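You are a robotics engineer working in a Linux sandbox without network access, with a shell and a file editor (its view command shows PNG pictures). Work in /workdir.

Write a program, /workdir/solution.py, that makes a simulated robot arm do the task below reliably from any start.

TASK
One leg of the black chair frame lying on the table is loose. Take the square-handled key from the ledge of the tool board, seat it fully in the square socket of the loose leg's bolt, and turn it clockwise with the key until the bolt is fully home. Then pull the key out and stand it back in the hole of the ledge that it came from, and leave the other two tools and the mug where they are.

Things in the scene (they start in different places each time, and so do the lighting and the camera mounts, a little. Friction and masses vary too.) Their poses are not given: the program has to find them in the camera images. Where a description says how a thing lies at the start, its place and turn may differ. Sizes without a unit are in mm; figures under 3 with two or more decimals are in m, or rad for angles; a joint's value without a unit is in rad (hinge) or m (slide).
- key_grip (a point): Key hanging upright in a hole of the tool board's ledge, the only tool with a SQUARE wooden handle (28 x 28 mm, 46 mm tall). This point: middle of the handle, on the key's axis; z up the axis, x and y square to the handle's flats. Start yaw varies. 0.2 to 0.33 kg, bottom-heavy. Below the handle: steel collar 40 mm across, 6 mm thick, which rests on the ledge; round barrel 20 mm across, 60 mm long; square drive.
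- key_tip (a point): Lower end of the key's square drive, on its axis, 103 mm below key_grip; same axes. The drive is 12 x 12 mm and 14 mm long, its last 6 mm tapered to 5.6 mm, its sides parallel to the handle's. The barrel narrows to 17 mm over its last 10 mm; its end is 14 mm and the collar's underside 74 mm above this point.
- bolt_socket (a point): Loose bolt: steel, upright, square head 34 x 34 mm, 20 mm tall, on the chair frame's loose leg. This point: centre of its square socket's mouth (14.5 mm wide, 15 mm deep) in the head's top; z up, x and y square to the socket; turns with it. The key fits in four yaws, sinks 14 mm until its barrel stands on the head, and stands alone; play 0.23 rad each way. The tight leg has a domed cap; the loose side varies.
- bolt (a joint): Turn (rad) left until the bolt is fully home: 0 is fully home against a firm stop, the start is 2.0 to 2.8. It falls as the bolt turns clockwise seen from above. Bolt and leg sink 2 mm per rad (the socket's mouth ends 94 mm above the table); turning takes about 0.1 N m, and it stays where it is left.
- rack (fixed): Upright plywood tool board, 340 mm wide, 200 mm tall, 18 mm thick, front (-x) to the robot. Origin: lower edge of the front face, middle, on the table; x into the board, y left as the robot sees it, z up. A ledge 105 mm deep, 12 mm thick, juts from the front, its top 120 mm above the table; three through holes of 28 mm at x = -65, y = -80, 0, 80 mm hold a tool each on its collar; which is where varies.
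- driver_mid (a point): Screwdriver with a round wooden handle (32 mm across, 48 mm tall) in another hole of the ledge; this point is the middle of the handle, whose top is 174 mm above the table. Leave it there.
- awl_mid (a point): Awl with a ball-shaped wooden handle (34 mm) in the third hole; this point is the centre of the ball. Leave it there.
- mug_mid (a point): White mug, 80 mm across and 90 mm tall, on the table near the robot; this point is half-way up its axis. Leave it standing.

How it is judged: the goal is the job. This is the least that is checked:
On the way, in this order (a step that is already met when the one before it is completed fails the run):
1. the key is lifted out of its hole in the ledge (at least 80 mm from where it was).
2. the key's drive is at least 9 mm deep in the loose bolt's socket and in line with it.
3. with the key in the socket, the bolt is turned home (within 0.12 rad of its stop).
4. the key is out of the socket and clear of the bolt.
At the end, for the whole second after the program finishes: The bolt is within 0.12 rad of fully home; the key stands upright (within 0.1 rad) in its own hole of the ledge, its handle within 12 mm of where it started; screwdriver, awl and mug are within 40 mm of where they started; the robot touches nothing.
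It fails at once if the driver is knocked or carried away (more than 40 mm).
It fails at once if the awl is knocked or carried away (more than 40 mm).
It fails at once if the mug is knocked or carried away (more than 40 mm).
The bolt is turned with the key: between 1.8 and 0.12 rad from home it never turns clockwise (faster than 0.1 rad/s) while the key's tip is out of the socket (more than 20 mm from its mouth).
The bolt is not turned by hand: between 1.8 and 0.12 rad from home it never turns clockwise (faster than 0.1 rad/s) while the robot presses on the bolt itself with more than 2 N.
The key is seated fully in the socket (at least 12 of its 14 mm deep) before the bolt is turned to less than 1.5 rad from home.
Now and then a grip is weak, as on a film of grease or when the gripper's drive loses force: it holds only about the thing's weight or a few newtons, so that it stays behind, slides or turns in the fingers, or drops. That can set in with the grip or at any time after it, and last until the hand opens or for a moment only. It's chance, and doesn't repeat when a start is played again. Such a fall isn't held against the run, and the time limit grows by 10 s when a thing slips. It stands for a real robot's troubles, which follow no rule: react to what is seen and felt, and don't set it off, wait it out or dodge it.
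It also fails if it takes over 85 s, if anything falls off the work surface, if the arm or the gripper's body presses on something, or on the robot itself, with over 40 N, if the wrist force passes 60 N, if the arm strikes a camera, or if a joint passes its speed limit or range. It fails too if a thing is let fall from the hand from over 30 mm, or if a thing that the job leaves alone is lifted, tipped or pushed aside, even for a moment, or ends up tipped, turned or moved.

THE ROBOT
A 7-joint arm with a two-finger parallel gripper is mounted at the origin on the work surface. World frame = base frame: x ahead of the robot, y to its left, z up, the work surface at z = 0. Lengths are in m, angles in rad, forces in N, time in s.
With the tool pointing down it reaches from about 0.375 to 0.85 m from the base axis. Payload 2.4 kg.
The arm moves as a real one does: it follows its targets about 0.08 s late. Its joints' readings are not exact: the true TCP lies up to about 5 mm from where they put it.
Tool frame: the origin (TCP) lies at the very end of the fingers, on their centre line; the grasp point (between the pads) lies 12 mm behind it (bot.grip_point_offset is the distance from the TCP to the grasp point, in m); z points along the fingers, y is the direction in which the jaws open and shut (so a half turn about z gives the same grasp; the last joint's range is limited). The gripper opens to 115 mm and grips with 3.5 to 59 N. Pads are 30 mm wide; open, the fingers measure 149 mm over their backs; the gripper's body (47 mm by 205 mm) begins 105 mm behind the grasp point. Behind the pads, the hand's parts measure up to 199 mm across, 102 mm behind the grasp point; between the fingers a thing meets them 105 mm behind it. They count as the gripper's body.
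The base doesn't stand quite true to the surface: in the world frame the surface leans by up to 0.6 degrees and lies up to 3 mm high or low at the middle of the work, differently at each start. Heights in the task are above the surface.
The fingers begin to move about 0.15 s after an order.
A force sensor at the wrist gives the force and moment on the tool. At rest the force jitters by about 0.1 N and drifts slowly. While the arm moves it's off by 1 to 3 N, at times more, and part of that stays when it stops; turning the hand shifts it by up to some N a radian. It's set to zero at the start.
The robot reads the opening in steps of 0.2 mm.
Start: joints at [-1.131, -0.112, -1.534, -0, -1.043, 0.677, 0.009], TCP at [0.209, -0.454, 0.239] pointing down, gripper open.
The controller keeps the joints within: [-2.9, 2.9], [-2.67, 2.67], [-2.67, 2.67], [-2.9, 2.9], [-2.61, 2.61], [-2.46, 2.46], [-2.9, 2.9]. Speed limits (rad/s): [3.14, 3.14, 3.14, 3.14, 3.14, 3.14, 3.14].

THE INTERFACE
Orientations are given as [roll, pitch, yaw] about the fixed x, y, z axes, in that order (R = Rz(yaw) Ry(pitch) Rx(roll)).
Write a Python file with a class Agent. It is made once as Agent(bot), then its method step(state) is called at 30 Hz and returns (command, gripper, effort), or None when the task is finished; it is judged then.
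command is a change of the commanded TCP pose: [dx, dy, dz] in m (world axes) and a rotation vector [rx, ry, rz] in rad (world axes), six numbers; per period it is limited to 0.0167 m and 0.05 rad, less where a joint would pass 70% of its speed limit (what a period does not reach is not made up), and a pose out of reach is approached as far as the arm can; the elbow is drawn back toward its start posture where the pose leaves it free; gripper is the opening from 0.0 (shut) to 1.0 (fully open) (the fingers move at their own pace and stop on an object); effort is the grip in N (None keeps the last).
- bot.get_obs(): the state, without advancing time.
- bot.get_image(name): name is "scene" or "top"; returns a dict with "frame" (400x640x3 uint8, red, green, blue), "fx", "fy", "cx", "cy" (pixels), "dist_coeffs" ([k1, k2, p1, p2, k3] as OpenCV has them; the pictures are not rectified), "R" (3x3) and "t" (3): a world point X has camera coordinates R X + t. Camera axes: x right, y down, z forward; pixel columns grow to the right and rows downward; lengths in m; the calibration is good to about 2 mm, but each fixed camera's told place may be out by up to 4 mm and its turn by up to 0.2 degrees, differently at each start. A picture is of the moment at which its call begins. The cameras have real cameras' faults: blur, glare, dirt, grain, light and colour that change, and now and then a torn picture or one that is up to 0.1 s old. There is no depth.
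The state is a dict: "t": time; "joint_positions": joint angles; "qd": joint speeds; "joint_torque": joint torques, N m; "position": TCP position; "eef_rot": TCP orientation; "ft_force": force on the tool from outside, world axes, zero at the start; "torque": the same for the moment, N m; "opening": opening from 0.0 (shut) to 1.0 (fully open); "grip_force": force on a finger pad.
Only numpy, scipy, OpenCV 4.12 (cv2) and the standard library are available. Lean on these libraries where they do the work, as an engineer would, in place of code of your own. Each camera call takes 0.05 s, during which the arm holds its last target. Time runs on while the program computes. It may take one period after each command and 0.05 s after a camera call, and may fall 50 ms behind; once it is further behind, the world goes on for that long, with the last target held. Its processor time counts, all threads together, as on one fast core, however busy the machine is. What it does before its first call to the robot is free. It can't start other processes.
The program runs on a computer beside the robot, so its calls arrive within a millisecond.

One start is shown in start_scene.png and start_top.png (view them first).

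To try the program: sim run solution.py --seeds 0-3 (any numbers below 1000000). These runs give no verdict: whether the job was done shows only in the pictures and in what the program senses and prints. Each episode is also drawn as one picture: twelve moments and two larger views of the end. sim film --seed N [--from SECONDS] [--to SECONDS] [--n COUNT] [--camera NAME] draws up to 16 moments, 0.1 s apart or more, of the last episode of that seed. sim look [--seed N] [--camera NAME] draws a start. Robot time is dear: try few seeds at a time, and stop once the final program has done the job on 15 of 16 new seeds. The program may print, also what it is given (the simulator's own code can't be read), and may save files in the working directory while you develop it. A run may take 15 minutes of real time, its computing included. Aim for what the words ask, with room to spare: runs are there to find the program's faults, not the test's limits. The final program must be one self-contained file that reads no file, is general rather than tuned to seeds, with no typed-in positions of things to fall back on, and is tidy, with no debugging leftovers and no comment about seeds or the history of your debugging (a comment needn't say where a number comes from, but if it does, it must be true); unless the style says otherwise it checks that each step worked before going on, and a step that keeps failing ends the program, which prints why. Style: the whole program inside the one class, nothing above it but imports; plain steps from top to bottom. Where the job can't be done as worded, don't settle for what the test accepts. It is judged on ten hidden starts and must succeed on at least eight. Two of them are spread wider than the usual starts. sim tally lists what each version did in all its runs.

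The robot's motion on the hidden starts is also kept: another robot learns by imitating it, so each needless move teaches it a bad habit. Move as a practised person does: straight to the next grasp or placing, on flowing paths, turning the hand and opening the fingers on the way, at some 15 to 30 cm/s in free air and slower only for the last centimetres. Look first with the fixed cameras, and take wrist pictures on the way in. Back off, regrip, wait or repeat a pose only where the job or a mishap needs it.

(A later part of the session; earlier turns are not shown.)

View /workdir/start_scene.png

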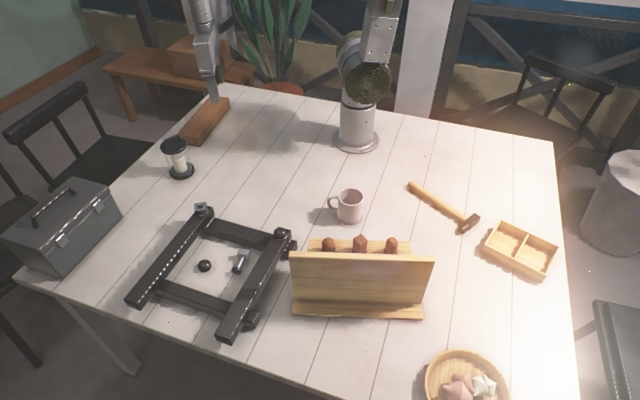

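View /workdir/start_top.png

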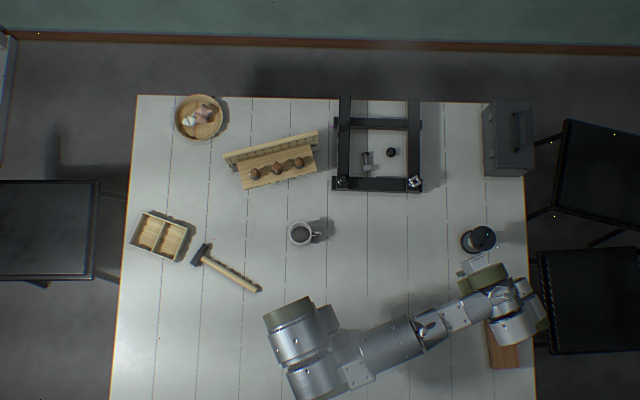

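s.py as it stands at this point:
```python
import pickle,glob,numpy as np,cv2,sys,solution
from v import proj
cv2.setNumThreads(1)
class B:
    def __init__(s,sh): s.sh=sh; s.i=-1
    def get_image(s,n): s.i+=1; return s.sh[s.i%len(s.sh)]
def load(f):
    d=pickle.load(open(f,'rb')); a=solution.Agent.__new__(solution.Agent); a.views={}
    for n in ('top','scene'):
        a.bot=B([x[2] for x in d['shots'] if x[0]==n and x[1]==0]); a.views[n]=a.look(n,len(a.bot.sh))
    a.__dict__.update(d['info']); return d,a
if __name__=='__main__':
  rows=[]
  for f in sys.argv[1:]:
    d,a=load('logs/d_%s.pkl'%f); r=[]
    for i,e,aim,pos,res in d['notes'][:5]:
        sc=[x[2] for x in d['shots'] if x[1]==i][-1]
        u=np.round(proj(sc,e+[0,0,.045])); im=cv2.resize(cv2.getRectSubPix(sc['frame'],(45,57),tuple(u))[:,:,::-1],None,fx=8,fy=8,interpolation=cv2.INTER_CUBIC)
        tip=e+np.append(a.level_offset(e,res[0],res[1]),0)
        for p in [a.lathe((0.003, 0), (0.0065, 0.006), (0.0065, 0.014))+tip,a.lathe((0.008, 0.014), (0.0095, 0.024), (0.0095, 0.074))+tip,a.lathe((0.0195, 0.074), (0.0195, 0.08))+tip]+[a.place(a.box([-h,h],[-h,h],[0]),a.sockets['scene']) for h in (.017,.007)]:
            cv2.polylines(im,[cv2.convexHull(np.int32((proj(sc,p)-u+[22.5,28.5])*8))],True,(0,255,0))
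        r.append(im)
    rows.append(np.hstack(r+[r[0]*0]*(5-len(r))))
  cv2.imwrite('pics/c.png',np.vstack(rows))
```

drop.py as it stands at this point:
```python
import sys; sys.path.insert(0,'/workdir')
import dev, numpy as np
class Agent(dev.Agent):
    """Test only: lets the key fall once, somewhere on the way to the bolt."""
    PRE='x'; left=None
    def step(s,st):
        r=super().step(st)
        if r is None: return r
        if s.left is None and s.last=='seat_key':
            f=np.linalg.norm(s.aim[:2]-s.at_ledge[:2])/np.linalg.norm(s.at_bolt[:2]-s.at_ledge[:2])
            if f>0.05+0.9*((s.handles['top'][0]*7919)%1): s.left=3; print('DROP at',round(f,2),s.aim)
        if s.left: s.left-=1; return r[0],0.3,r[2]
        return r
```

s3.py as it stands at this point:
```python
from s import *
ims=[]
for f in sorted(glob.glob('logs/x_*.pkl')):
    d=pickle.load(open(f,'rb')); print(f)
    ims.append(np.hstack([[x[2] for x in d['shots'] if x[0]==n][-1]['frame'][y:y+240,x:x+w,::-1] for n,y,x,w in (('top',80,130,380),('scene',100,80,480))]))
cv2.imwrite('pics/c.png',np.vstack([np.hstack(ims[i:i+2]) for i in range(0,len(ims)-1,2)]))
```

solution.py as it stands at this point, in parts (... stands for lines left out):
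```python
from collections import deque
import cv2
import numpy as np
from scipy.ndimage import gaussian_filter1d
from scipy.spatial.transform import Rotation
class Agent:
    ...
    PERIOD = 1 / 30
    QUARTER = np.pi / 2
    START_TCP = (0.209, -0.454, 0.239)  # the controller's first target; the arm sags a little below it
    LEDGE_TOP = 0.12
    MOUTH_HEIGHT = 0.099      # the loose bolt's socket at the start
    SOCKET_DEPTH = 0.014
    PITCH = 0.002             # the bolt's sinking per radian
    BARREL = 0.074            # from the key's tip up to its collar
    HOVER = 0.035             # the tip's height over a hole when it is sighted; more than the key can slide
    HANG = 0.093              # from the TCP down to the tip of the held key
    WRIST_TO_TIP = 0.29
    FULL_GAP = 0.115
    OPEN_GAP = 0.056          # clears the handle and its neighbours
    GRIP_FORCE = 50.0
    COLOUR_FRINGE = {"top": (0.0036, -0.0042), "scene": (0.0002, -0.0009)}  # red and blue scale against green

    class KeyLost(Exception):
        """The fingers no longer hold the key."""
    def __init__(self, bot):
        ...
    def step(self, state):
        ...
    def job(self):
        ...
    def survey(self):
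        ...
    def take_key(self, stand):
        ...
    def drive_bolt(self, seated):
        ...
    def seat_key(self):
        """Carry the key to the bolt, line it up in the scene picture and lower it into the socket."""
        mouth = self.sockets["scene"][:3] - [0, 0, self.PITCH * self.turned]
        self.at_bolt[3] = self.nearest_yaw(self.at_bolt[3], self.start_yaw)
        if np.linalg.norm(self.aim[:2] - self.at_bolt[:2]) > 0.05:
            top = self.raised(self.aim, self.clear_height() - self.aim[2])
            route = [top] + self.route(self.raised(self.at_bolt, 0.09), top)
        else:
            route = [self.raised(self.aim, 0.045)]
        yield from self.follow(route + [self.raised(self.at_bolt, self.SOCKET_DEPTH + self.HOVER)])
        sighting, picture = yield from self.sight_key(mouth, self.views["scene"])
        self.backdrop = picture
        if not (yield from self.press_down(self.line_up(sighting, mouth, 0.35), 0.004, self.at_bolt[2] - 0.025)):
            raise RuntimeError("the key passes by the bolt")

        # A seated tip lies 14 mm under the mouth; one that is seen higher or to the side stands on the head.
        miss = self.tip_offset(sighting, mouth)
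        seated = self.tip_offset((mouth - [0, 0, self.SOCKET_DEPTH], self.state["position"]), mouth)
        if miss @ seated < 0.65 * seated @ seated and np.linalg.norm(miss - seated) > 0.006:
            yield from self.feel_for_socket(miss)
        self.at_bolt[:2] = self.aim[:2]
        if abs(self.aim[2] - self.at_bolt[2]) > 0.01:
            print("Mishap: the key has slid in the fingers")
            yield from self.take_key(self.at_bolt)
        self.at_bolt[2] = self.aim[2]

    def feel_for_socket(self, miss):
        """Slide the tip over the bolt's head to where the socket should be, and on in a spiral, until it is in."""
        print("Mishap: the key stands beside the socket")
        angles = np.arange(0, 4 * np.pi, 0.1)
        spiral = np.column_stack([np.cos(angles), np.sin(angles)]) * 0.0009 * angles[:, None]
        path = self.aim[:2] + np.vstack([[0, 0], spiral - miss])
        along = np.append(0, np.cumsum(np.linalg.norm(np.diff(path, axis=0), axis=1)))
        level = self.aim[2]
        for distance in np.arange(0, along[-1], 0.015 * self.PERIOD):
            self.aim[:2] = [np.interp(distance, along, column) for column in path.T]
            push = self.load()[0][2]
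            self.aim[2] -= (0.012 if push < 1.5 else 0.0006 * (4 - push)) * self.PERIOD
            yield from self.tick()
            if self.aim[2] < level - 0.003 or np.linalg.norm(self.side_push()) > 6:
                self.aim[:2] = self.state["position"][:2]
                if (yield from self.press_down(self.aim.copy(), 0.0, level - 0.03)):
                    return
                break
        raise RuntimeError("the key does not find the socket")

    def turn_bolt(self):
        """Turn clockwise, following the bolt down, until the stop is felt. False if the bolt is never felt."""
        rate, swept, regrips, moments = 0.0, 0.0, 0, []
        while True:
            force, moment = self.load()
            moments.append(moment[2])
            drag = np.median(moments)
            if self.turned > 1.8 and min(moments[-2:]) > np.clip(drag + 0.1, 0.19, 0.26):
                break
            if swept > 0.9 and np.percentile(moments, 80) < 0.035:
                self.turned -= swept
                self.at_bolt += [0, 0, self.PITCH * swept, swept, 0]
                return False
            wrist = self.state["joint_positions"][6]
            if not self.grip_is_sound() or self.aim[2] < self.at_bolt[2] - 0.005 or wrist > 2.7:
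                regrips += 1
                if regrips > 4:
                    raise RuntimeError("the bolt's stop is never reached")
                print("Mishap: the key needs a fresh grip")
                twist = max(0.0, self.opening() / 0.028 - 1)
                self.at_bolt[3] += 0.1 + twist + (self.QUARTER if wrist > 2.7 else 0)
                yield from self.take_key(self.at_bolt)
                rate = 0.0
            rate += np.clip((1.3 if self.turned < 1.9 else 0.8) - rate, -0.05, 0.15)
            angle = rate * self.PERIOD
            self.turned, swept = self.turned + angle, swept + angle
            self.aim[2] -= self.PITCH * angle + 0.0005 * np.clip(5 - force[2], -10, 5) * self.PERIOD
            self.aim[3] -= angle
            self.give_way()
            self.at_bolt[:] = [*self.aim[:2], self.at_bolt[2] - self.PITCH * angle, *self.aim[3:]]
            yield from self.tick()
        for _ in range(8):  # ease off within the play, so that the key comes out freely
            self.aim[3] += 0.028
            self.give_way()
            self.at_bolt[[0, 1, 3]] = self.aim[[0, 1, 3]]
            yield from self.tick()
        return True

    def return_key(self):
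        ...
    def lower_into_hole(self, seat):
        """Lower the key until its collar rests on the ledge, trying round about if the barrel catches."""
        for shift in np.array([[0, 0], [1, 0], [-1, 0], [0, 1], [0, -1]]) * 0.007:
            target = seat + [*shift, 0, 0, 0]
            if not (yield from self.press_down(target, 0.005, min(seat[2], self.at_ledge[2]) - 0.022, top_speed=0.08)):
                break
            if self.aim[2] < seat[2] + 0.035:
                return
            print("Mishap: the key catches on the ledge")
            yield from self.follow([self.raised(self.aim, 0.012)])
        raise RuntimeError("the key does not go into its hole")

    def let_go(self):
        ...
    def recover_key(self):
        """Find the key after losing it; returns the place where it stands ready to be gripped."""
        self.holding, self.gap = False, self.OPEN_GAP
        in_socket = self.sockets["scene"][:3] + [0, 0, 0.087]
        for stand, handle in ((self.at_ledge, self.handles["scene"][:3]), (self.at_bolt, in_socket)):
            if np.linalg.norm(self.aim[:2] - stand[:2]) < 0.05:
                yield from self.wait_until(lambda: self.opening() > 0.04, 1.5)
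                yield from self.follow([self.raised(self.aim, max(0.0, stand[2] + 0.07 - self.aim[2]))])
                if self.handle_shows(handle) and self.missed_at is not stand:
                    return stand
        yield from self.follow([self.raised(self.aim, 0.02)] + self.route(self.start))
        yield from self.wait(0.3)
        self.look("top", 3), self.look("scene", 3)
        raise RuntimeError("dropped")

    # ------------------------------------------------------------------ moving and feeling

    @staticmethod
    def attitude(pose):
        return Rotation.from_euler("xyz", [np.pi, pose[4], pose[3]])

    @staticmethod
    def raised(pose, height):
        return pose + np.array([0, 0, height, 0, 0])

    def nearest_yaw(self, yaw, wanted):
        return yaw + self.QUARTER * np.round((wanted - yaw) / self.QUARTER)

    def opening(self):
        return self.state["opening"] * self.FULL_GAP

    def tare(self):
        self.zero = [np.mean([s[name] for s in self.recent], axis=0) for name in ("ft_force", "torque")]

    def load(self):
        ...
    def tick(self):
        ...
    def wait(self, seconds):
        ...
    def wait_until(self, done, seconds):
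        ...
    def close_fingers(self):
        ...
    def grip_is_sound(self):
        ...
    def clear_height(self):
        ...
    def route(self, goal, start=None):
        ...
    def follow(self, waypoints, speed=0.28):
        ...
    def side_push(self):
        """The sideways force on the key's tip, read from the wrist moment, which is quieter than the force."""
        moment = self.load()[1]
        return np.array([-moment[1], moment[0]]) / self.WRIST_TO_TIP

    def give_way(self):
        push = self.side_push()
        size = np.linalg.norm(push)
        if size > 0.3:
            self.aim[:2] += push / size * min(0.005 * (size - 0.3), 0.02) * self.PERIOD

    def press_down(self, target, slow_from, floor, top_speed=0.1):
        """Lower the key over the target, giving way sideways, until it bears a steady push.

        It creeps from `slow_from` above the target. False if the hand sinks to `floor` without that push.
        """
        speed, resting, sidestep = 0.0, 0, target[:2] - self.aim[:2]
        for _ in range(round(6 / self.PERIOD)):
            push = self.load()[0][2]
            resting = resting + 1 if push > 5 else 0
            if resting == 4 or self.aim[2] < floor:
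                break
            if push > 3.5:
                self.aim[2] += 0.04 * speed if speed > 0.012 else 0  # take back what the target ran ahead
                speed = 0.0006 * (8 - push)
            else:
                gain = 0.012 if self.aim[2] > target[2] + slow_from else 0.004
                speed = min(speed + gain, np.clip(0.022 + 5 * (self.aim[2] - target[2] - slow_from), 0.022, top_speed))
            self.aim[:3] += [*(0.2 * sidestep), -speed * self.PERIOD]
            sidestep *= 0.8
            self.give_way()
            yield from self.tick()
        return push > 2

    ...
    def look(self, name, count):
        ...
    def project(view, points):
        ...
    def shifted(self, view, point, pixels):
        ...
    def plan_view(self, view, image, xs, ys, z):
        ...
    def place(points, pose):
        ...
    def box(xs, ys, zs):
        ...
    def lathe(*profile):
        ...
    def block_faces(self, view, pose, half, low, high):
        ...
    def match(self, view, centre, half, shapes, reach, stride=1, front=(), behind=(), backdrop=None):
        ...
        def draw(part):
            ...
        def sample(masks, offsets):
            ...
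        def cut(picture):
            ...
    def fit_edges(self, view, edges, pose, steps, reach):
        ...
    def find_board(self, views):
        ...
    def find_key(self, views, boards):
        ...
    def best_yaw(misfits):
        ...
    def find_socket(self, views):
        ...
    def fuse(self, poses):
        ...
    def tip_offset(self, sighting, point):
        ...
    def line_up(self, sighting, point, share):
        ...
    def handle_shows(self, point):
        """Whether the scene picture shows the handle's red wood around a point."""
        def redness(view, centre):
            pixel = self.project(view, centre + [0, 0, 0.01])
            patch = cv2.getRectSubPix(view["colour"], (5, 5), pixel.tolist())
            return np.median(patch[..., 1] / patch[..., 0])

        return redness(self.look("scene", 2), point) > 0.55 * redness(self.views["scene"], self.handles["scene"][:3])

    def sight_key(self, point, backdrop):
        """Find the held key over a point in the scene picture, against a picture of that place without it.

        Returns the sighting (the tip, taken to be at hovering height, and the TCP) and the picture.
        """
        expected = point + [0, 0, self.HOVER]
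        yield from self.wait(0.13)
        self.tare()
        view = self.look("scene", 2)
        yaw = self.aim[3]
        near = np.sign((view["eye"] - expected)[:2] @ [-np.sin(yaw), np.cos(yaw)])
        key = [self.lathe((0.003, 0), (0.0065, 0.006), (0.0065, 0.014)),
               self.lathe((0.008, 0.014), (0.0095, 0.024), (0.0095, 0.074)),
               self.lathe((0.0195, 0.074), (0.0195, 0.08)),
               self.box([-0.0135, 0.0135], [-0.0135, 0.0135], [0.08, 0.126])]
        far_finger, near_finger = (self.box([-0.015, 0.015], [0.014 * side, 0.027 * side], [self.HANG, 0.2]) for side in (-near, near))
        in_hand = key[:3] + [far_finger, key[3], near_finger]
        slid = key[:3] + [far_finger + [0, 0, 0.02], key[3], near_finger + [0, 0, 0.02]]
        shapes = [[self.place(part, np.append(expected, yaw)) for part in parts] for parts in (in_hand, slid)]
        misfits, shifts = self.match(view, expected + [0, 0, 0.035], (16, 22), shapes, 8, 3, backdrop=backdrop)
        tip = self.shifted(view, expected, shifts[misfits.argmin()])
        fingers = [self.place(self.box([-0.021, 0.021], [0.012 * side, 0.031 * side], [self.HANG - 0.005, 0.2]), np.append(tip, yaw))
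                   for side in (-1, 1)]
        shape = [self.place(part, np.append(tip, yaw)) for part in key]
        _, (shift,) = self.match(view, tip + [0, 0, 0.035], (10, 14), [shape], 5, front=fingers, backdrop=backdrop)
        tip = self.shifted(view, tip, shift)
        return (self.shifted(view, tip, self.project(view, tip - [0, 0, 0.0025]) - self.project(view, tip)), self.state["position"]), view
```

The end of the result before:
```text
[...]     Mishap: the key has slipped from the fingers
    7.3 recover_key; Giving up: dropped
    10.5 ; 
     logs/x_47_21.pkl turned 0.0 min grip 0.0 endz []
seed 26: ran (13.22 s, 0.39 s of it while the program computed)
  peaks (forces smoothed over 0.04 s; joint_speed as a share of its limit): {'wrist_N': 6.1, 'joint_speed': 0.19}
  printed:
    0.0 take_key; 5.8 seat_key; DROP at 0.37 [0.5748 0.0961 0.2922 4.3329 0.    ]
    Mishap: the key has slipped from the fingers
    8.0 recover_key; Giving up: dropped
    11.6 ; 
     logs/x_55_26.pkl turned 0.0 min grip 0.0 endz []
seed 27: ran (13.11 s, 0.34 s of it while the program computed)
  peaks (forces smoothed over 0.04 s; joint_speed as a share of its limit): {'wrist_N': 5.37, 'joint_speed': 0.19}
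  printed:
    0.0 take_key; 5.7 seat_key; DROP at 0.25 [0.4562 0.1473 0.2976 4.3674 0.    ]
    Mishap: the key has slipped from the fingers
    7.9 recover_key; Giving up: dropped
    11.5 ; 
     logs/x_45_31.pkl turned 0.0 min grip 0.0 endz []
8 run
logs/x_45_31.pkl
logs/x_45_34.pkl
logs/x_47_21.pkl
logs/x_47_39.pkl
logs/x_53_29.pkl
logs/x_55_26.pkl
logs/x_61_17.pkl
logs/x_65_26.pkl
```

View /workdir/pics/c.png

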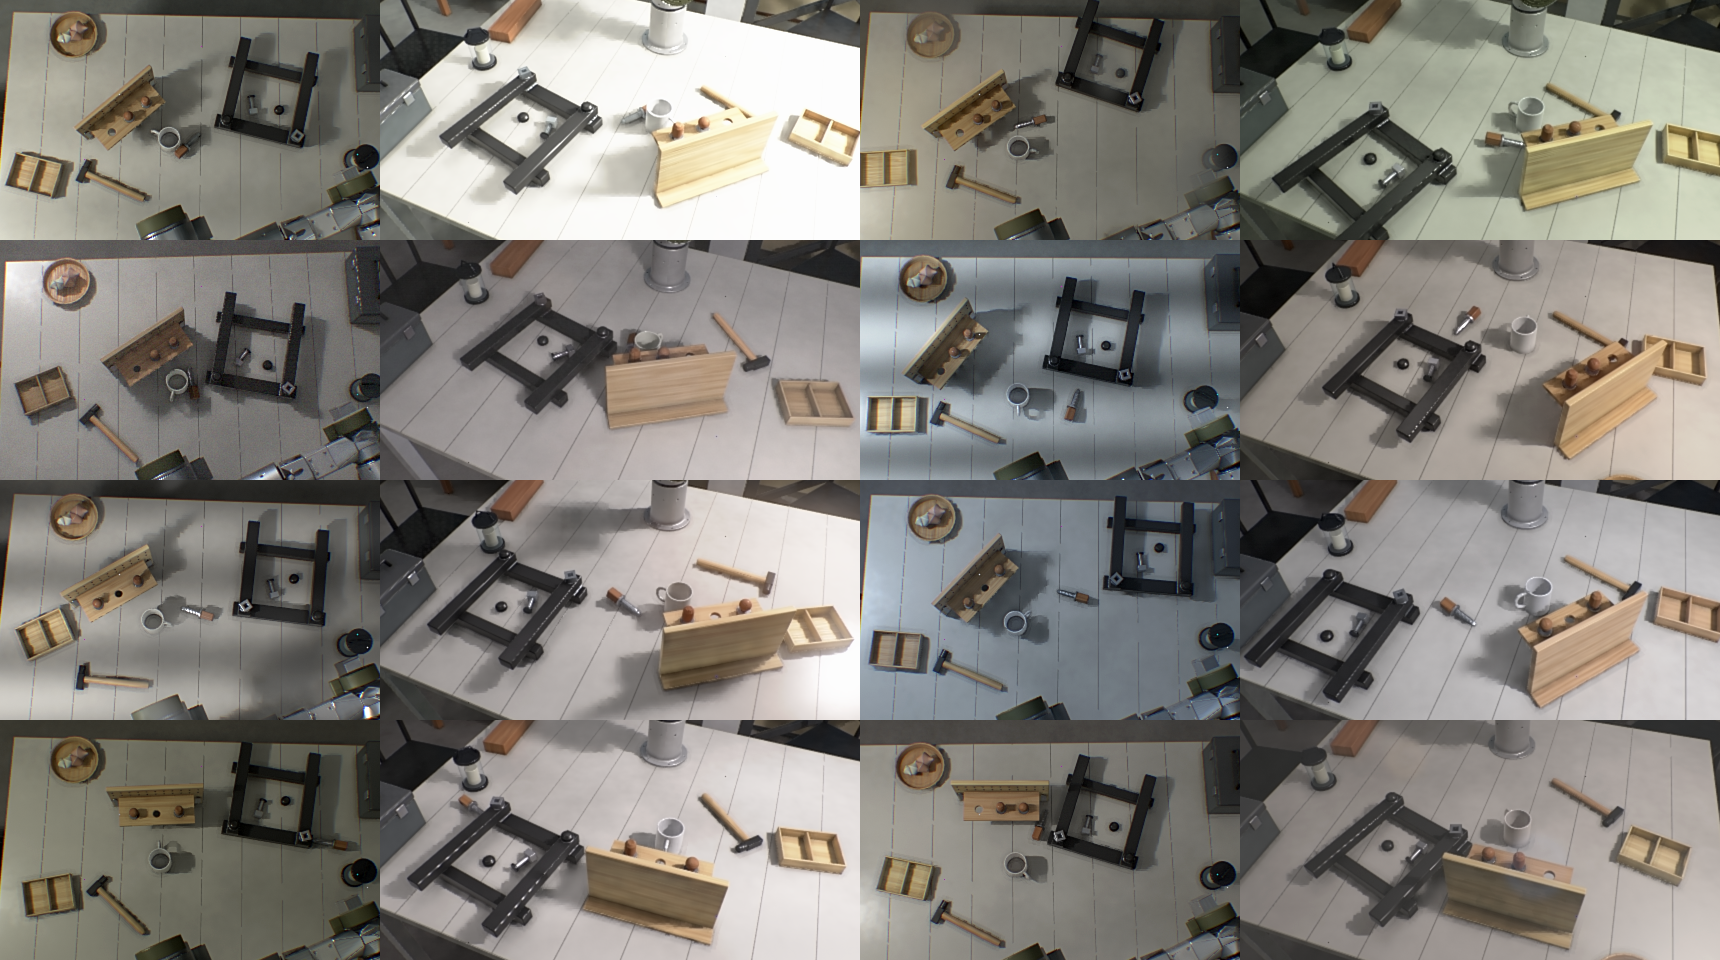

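```bash
cd /workdir; python3 - <<'E'
s=open('solution.py').read()
def R(a,b):
    global s
    assert a in s,a
    s=s.replace(a,b)
def S(a,b,new):
    global s
    i=s.index(a); j=s.index(b,i) if b else len(s); s=s[:i]+new+s[j:]
S("        yield from self.follow([self.raised(self.aim, 0.02)] + self.route(self.start))","    # ------------------------------------------------------------------ moving",'''        clear = self.raised(self.aim, max(0.0, self.start[2] - self.aim[2]))
        yield from self.follow([clear] + self.route(self.start, clear))  # out of the top camera's way
        if not self.handle_shows(self.handles["scene"][:3]):
            yield from self.stand_up_fallen_key(*self.find_fallen_key())
        return self.at_ledge

    def stand_up_fallen_key(self, handle, heading):
        """Pick the lying key up by its handle and hang it in its hole, leaning the hand one way and then the other."""
        lean = 0.65
        yaw = self.wrist_yaw(heading, handle, np.pi)
        sign = np.round(np.cos(yaw - heading))
        pick = np.array([0, 0, 0, yaw, sign * lean])
        axis = self.lying(heading).apply([0, 0, 1])
        pick[:3] = handle + 0.005 * axis + [0, 0, 0.003] + self.attitude(pick).apply([0, 0, self.bot.grip_point_offset])
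        tip_in_hand = self.attitude(pick).inv().apply(handle - 0.103 * axis - pick[:3])

        above = self.raised(pick, 0.13)
        yield from self.follow(self.route(self.raised(pick, 0.22)) + [above])
        yield from self.wait(0.13)
        if np.linalg.norm(self.state["position"] - above[:3]) > 0.008:
            raise RuntimeError("the fallen key is out of reach")
        self.tare()
        yield from self.press_down(pick, {0.005: 0.02, 0.015: 0.05}, pick[2])
        if self.aim[2] > pick[2] + 0.008:
            yield from self.follow([above])
            raise RuntimeError("something stands in the way of the fallen key")
        tip_in_hand -= self.attitude(pick).inv().apply([0, 0, self.aim[2] - pick[2]])
        yield from self.close_fingers()
        if not self.grip_is_sound():
            yield from self.let_go()
            raise self.KeyLost("the grip on the fallen key is poor")

        # The hand leans away from the board, as squarely as the last joint allows.
        front = self.boards["top"][3] + np.pi
        yaws = [self.wrist_yaw(front + turn, self.at_ledge, 2 * np.pi) for turn in ([0] if sign < 0 else [np.pi - 1, np.pi + 1])]
        seat = np.array([0, 0, 0, min(yaws, key=lambda option: abs(option - front)), sign * (lean + self.LYING_SLOPE - self.QUARTER)])
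        seat[:3] = self.at_ledge[:3] - [0, 0, self.HANG] - self.attitude(seat).apply(tip_in_hand)
        over = self.raised(seat, self.clear_height() - self.at_ledge[2])
        upright = np.array([*self.aim[:2], over[2], self.aim[3], seat[4]])
        yield from self.follow([self.raised(self.aim, 0.2), upright] + self.route(over, upright)
                               + [self.raised(seat, self.BARREL + 0.02)])
        yield from self.wait(0.13)
        self.tare()
        yield from self.lower_into_hole(seat)
        yield from self.let_go()
        self.at_ledge[3] = self.nearest_yaw(seat[3], front)

''')
R("    def opening(self):",'''    @staticmethod
    def wrist_yaw(yaw, place, period):
        """The yaw, give or take whole periods, that leaves the last joint nearest its middle at a place."""
        middle = np.arctan2(place[1], place[0]) + np.pi
        return yaw + period * np.round((middle - yaw) / period)

    def opening(self):''')
R('''        moment = self.load()[1]
        return np.array([-moment[1], moment[0]]) / self.WRIST_TO_TIP
''','''        force, moment = self.load()
        lever = self.attitude(self.aim).apply([0, 0, self.WRIST_TO_TCP]) - [0, 0, self.HANG]
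        return (np.array([moment[1], -moment[0]]) + force[2] * lever[:2]) / lever[2]
''')
R("    WRIST_TO_TIP = 0.29\n","    LYING_SLOPE = 0.19        # of a fallen key, which rests on its collar and its barrel's end\n    WRIST_TO_TCP = 0.2\n")
R("def press_down(self, target, slow_from, floor, top_speed=0.1):","def press_down(self, target, speeds, floor):")
R("It creeps from `slow_from` above the target. False","`speeds` maps heights above the target to speeds. False")
R("Lower the key over the target, giving way sideways, until it bears a steady push.","Lower the hand over the target, giving way sideways, until it bears a steady push.")
S("                gain = 0.012 if","            self.aim[:3] += [*(0.2",'''                wanted = np.interp(self.aim[2] - target[2], list(speeds), list(speeds.values()))
                speed = min(speed + 0.18 * wanted, wanted)
''')
R("0.35), 0.004, self","0.35), {0.004: 0.022, 0.02: 0.1}, self")
R("self.aim.copy(), 0.0, level","self.aim.copy(), {0.0: 0.022}, level")
R("target, 0.005, min(seat[2], self.at_ledge[2]) - 0.022, top_speed=0.08)","target, speeds, min(seat[2], self.at_ledge[2]) - 0.022)")
R("        for shift in np.array([[0, 0], [1, 0]","        speeds = {0.004: 0.022, 0.024: 0.12, 0.045: 0.12, 0.054: 0.05, 0.08: 0.05, 0.094: 0.12}  # slow where it may touch\n        for shift in np.array([[0, 0], [1, 0]")
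R('''            yield from self.follow([self.raised(self.aim, 0.012)])
''','''            yield from self.follow([self.raised(seat, self.BARREL + 0.018)])
''')
R("    def fuse(",'''    def lying(self, heading):
        """The attitude of a key that lies with its handle toward a heading."""
        return Rotation.from_euler("yz", [self.QUARTER - self.LYING_SLOPE, heading])

    def find_fallen_key(self):
        """The handle's middle and its heading: the new red spot in the top picture, then the key's outline."""
        view, before = self.look("top", 3), self.views["top"]
        cell, height = 0.004, 0.025
        xs, ys = np.arange(0.2, 0.9, cell), np.arange(-0.7, 0.7, cell)
        now, then = (self.plan_view(v, v["colour"][..., 1] / v["colour"][..., 0], xs, ys, height) for v in (view, before))
        _, peak, _, (col, row) = cv2.minMaxLoc(cv2.GaussianBlur(now - then, None, 2))
        if peak < 0.06:
            raise RuntimeError("the fallen key is not to be seen")
        handle = np.array([xs[row], ys[col], height])
        key = [self.lathe((0.003, -0.103), (0.0095, -0.079), (0.0095, -0.029)),
               self.lathe((0.0195, -0.029), (0.0195, -0.023)), self.lathe((0.015, -0.023), (0.015, 0.023))]
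        heading = 0.0
        for turns, reach, stride in ((np.arange(24) * np.pi / 12, 2, 3), (np.arange(-4, 5) * 0.05, 3, 1)):
            shapes = [[self.lying(heading + turn).apply(part) + handle for part in key] for turn in turns]
            misfits, shifts = self.match(view, handle, (30, 30), shapes, reach, stride, backdrop=before)
            heading, handle = heading + turns[misfits.argmin()], self.shifted(view, handle, shifts[misfits.argmin()])
        # The top camera's own error is known from where both cameras saw the key and the socket.
        error = np.mean([poses["top"] - self.fuse(poses) for poses in (self.handles, self.sockets)], axis=0)
        return handle - error[:3], heading

    def fuse(''')
open('solution.py','w').write(s)
s=open('dev.py').read()
R("    def step(","""    def find_fallen_key(s):
        r=super().find_fallen_key(); print('fallen',r); return r
    def step(""")
open('dev.py','w').write(s)
E
cat > s3.py <<'E'
from s import *
import time
ims=[]
for f in sorted(glob.glob('logs/x_*.pkl')):
    d,a=load(f); sh=[x[2] for x in d['shots'] if x[0]=='top'][3:6]
    a.bot=B(sh); t=time.time(); h,hd=a.find_fallen_key(); print(f,h,hd,time.time()-t)
    a.bot=B([x[2] for x in d['shots'] if x[0]=='scene'][-2:]); print(a.handle_shows(a.handles['scene'][:3]),[a.handle_shows(a.place([-.065,y,.149],a.boards['scene'])) for y in (-.08,0,.08)])
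    h=h+np.mean([p["top"] - a.fuse(p) for p in (a.handles, a.sockets)], axis=0)[:3]
    u=np.round(proj(sh[0],h)); im=cv2.resize(cv2.getRectSubPix(sh[0]['frame'],(71,71),tuple(u))[:,:,::-1],None,fx=6,fy=6,interpolation=cv2.INTER_CUBIC)
    for p in [a.lathe((0.003, -0.103), (0.0095, -0.079), (0.0095, -0.029)),a.lathe((0.015, -0.023), (0.015, 0.023))]:
        cv2.polylines(im,[cv2.convexHull(np.int32((proj(sh[0],a.lying(hd).apply(p)+h)-u+35.5)*6))],True,(0,255,0))
    ims.append(im)
cv2.imwrite('pics/c.png',np.vstack([np.hstack(ims[i:i+4]) for i in range(0,len(ims)-3,4)]))
E
OMP_NUM_THREADS=1 python3 s3.py
```

View /workdir/pics/c.png

```text
logs/x_45_31.pkl [0.40478206 0.07144876 0.02471365] 2.356194490192345 0.22043061256408691
False [np.True_, np.True_, np.False_]
logs/x_45_34.pkl [0.52497495 0.06568117 0.02555342] 4.974188368183839 0.16972017288208008
False [np.True_, np.True_, np.False_]
logs/x_47_21.pkl [0.39684754 0.01352513 0.02410777] 3.353392041388943 0.17153239250183105
True [np.True_, np.True_, np.True_]
logs/x_47_39.pkl [ 0.32951694 -0.06495233  0.02452073] 2.8297932657906437 0.1673266887664795
False [np.True_, np.True_, np.False_]
logs/x_53_29.pkl [ 0.48359018 -0.02135883  0.0246746 ] 4.400589592585541 0.1650528907775879
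False [np.True_, np.False_, np.True_]
logs/x_55_26.pkl [ 0.54536482 -0.0841101   0.02247636] 4.4505895925855405 0.17841458320617676
False [np.True_, np.False_, np.True_]
logs/x_61_17.pkl [ 0.53713036 -0.51176919  0.02420524] 4.4505895925855405 0.18677806854248047
False [np.True_, np.False_, np.True_]
logs/x_65_26.pkl [0.58525771 0.0582525  0.02641771] 2.7797932657906435 0.17814397811889648
False [np.True_, np.True_, np.False_]
```

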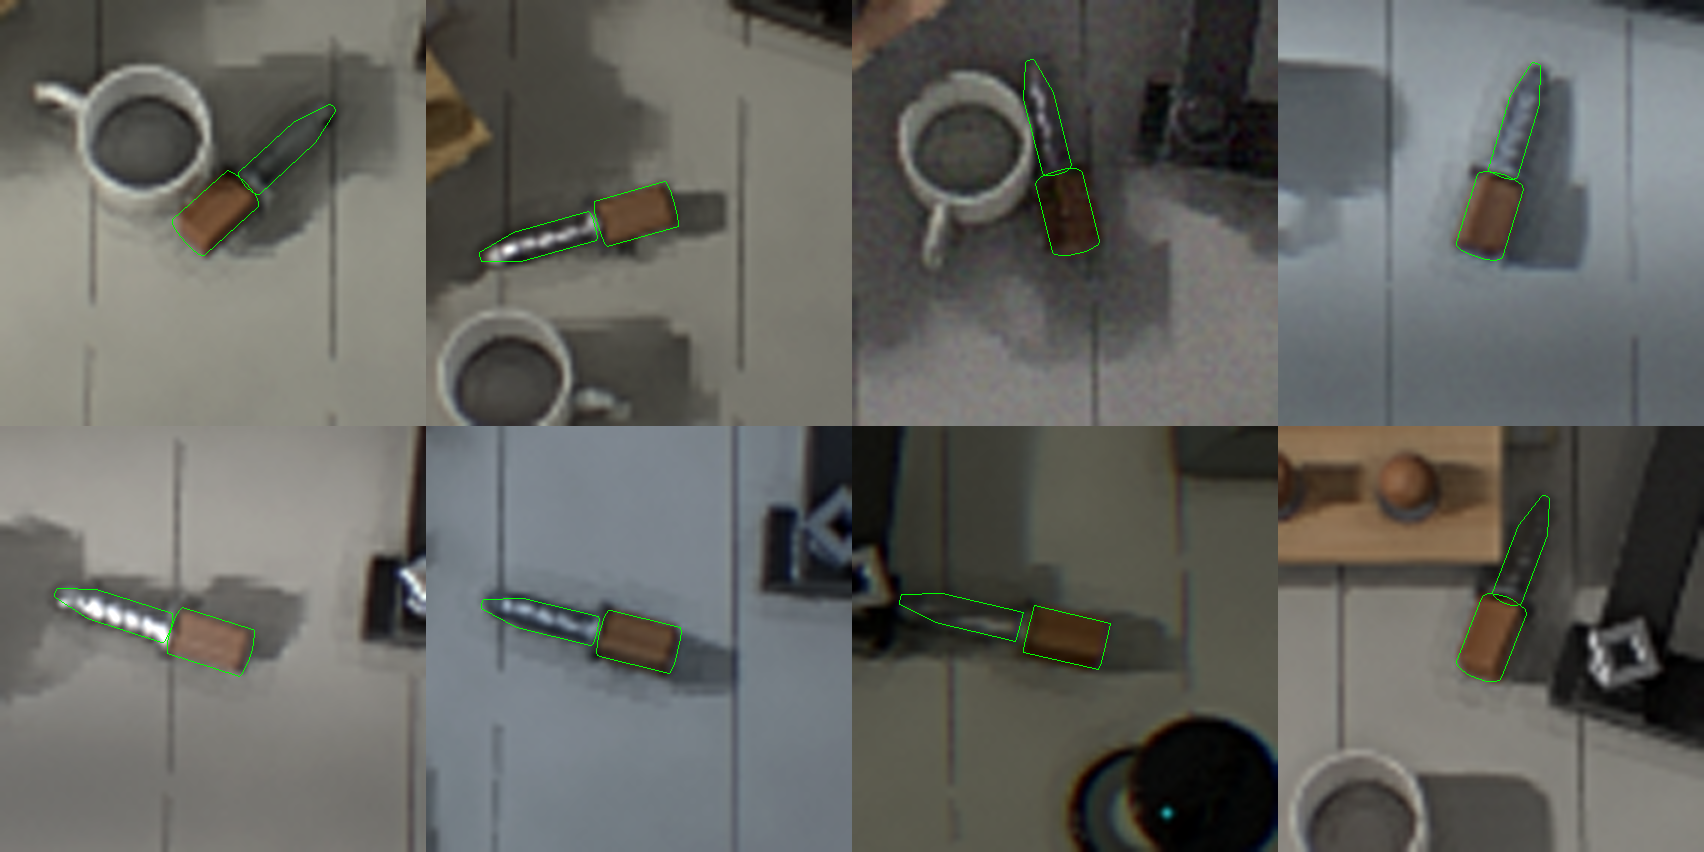

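```bash
cd /workdir; python3 - <<'E'
s=open('solution.py').read()
i=s.index("        def redness(view, centre)"); j=s.index("    def sight_key")
s=s[:i]+'''        def redness(view, points):
            colour = cv2.remap(view["colour"], self.project(view, points)[None], None, cv2.INTER_LINEAR)
            return np.median(colour[..., 1] / colour[..., 0])

        before, steps = self.views["scene"], np.linspace(-0.005, 0.005, 3)
        core = self.box(steps, steps, steps + 0.012)
        handle = redness(before, core + self.handles["scene"][:3])
        ledge = redness(before, self.place(self.box([-0.097], np.linspace(-0.125, 0.125, 26), [self.LEDGE_TOP]), self.boards["scene"]))
        now = redness(self.look("scene", 2), core + point); self.dbg=(handle, ledge, now)
        return now > (handle + ledge) / 2

'''+s[j:]
open('solution.py','w').write(s)
E
cat > s4.py <<'E'
from s import *
for f in sorted(glob.glob('logs/[xd]_*.pkl')):
    d,a=load(f)
    a.bot=B([x[2] for x in d['shots'] if x[0]=='scene'][-2:]); print(f,a.handle_shows(a.handles['scene'][:3]),np.round(a.dbg,2))
E
python3 s4.py; sim run drop.py --seeds 22-24 | grep -v drawn;  sim run drop.py --seeds 26 | grep -v drawn
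```

```text
logs/d_47_28.pkl False [0.25 0.06 0.05]
logs/d_48_22.pkl False [0.29 0.19 0.15]
logs/d_50_44.pkl True [0.28 0.14 0.21]
logs/d_52_27.pkl False [0.28 0.12 0.09]
logs/d_54_29.pkl False [0.26 0.15 0.13]
logs/d_54_32.pkl False [0.23 0.14 0.11]
logs/d_56_11.pkl False [0.25 0.19 0.14]
logs/d_56_21.pkl False [0.27 0.11 0.16]
logs/d_60_23.pkl False [0.27 0.14 0.12]
logs/d_65_14.pkl False [0.26 0.12 0.1 ]
logs/d_65_17.pkl False [0.23 0.09 0.12]
logs/x_45_31.pkl False [ 0.15  0.03 -0.05]
logs/x_45_34.pkl False [ 0.15  0.   -0.03]
logs/x_47_21.pkl False [0.23 0.16 0.12]
logs/x_47_39.pkl False [0.33 0.15 0.12]
logs/x_53_29.pkl False [0.29 0.12 0.08]
logs/x_55_26.pkl False [0.21 0.12 0.1 ]
logs/x_61_17.pkl False [0.25 0.09 0.05]
logs/x_65_26.pkl False [0.23 0.13 0.12]
seed 22: ran (58.02 s, 0.82 s of it while the program computed)
  peaks (forces smoothed over 0.04 s; joint_speed as a share of its limit): {'wrist_N': 11.85, 'joint_speed': 0.6}
  printed:
    0.0 take_key; 5.5 seat_key; DROP at 0.31 [0.5278 0.156  0.2955 3.6136 0.    ]
    Mishap: the key has slipped from the fingers
    7.5 recover_key; fallen (array([ 0.5264, -0.0278,  0.0247]), np.float64(4.7623889803846895))
    Mishap: the grip on the fallen key is poor
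    fallen (array([ 0.5277, -0.0278,  0.0247]), np.float64(4.7623889803846895))
    38.3 take_key; 41.7 seat_key;   sight t=45.1 [-0.6  1.1] [ 0.5114 -0.1551  0.2265]
      seat resid(away,side) [1.7 0.4] moved [1.3 1.7] z 0.5 seen [-0.1 -1.3]
    46.8 turn_bolt; 49.4 return_key;   sight t=53.3 [0.5 1.5] [0.5349 0.2947 0.2475]
    56.6 ; 
     logs/x_53_29.pkl turned 2.6016666666666715 min grip 0.0 endz [np.float64(-0.8)]
seed 23: ran (47.73 s, 0.64 s of it while the program computed)
  peaks (forces smoothed over 0.04 s; joint_speed as a share of its limit): {'wrist_N': 13.69, 'joint_speed': 0.57}
  printed:
    0.0 take_key; 5.8 seat_key; DROP at 0.17 [0.4772 0.2394 0.3012 4.1166 0.    ]
    Mishap: the key has slipped from the fingers
    7.8 recover_key; fallen (array([0.525 , 0.0657, 0.0256]), np.float64(4.974188368183839))
    27.2 take_key; 29.7 seat_key;   sight t=33.8 [ 0.  -0.6] [ 0.598  -0.282   0.2279]
      seat resid(away,side) [ 2.2 -0.4] moved [-0.7 -0.8] z 2.5 seen [0.4 0.4]
    35.4 turn_bolt; 38.5 return_key;   sight t=43.1 [ 1.6 -1.2] [0.4522 0.3479 0.2486]
    46.3 ; 
     logs/x_45_34.pkl turned 2.9216666666666735 min grip 0.0 endz [np.float64(-0.3)]
seed 24: ran (19.35 s, 0.53 s of it while the program computed)
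  peaks (forces smoothed over 0.04 s; joint_speed as a share of its limit): {'wrist_N': 6.72, 'joint_speed': 0.26}
  printed:
    0.0 take_key; 5.2 seat_key; DROP at 0.94 [ 0.5581 -0.3319  0.2689  3.4455  0.    ]
    Mishap: the key has slipped from the fingers
    8.6 recover_key; fallen (array([ 0.5025, -0.4972,  0.0242]), np.float64(4.23879020478639))
    Giving up: something stands in the way of the fallen key
    18.1 ; 
     logs/x_61_17.pkl turned 0.0 min grip 0.0 endz []
3 run
seed 26: ran (71.32 s, 1.13 s of it while the program computed)
  peaks (forces smoothed over 0.04 s; joint_speed as a share of its limit): {'wrist_N': 6.1, 'joint_speed': 0.3}
  printed:
    0.0 take_key; 5.8 seat_key; DROP at 0.37 [0.5748 0.0961 0.2922 4.3329 0.    ]
    Mishap: the key has slipped from the fingers
    8.0 recover_key; fallen (array([ 0.5454, -0.0841,  0.0225]), np.float64(4.4505895925855405))
    Mishap: the grip on the fallen key is poor
    fallen (array([ 0.5454, -0.0841,  0.0225]), np.float64(4.4505895925855405))
    Mishap: the grip on the fallen key is poor
    fallen (array([ 0.5453, -0.0843,  0.0225]), np.float64(4.4505895925855405))
    Mishap: the grip on the fallen key is poor
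    fallen (array([ 0.5453, -0.0843,  0.0225]), np.float64(4.4505895925855405))
    Mishap: the grip on the fallen key is poor
    fallen (array([ 0.5453, -0.0843,  0.0225]), np.float64(4.4505895925855405))
    
     logs/x_55_26.pkl turned 0.0 min grip 0.0 endz []
1 run
```

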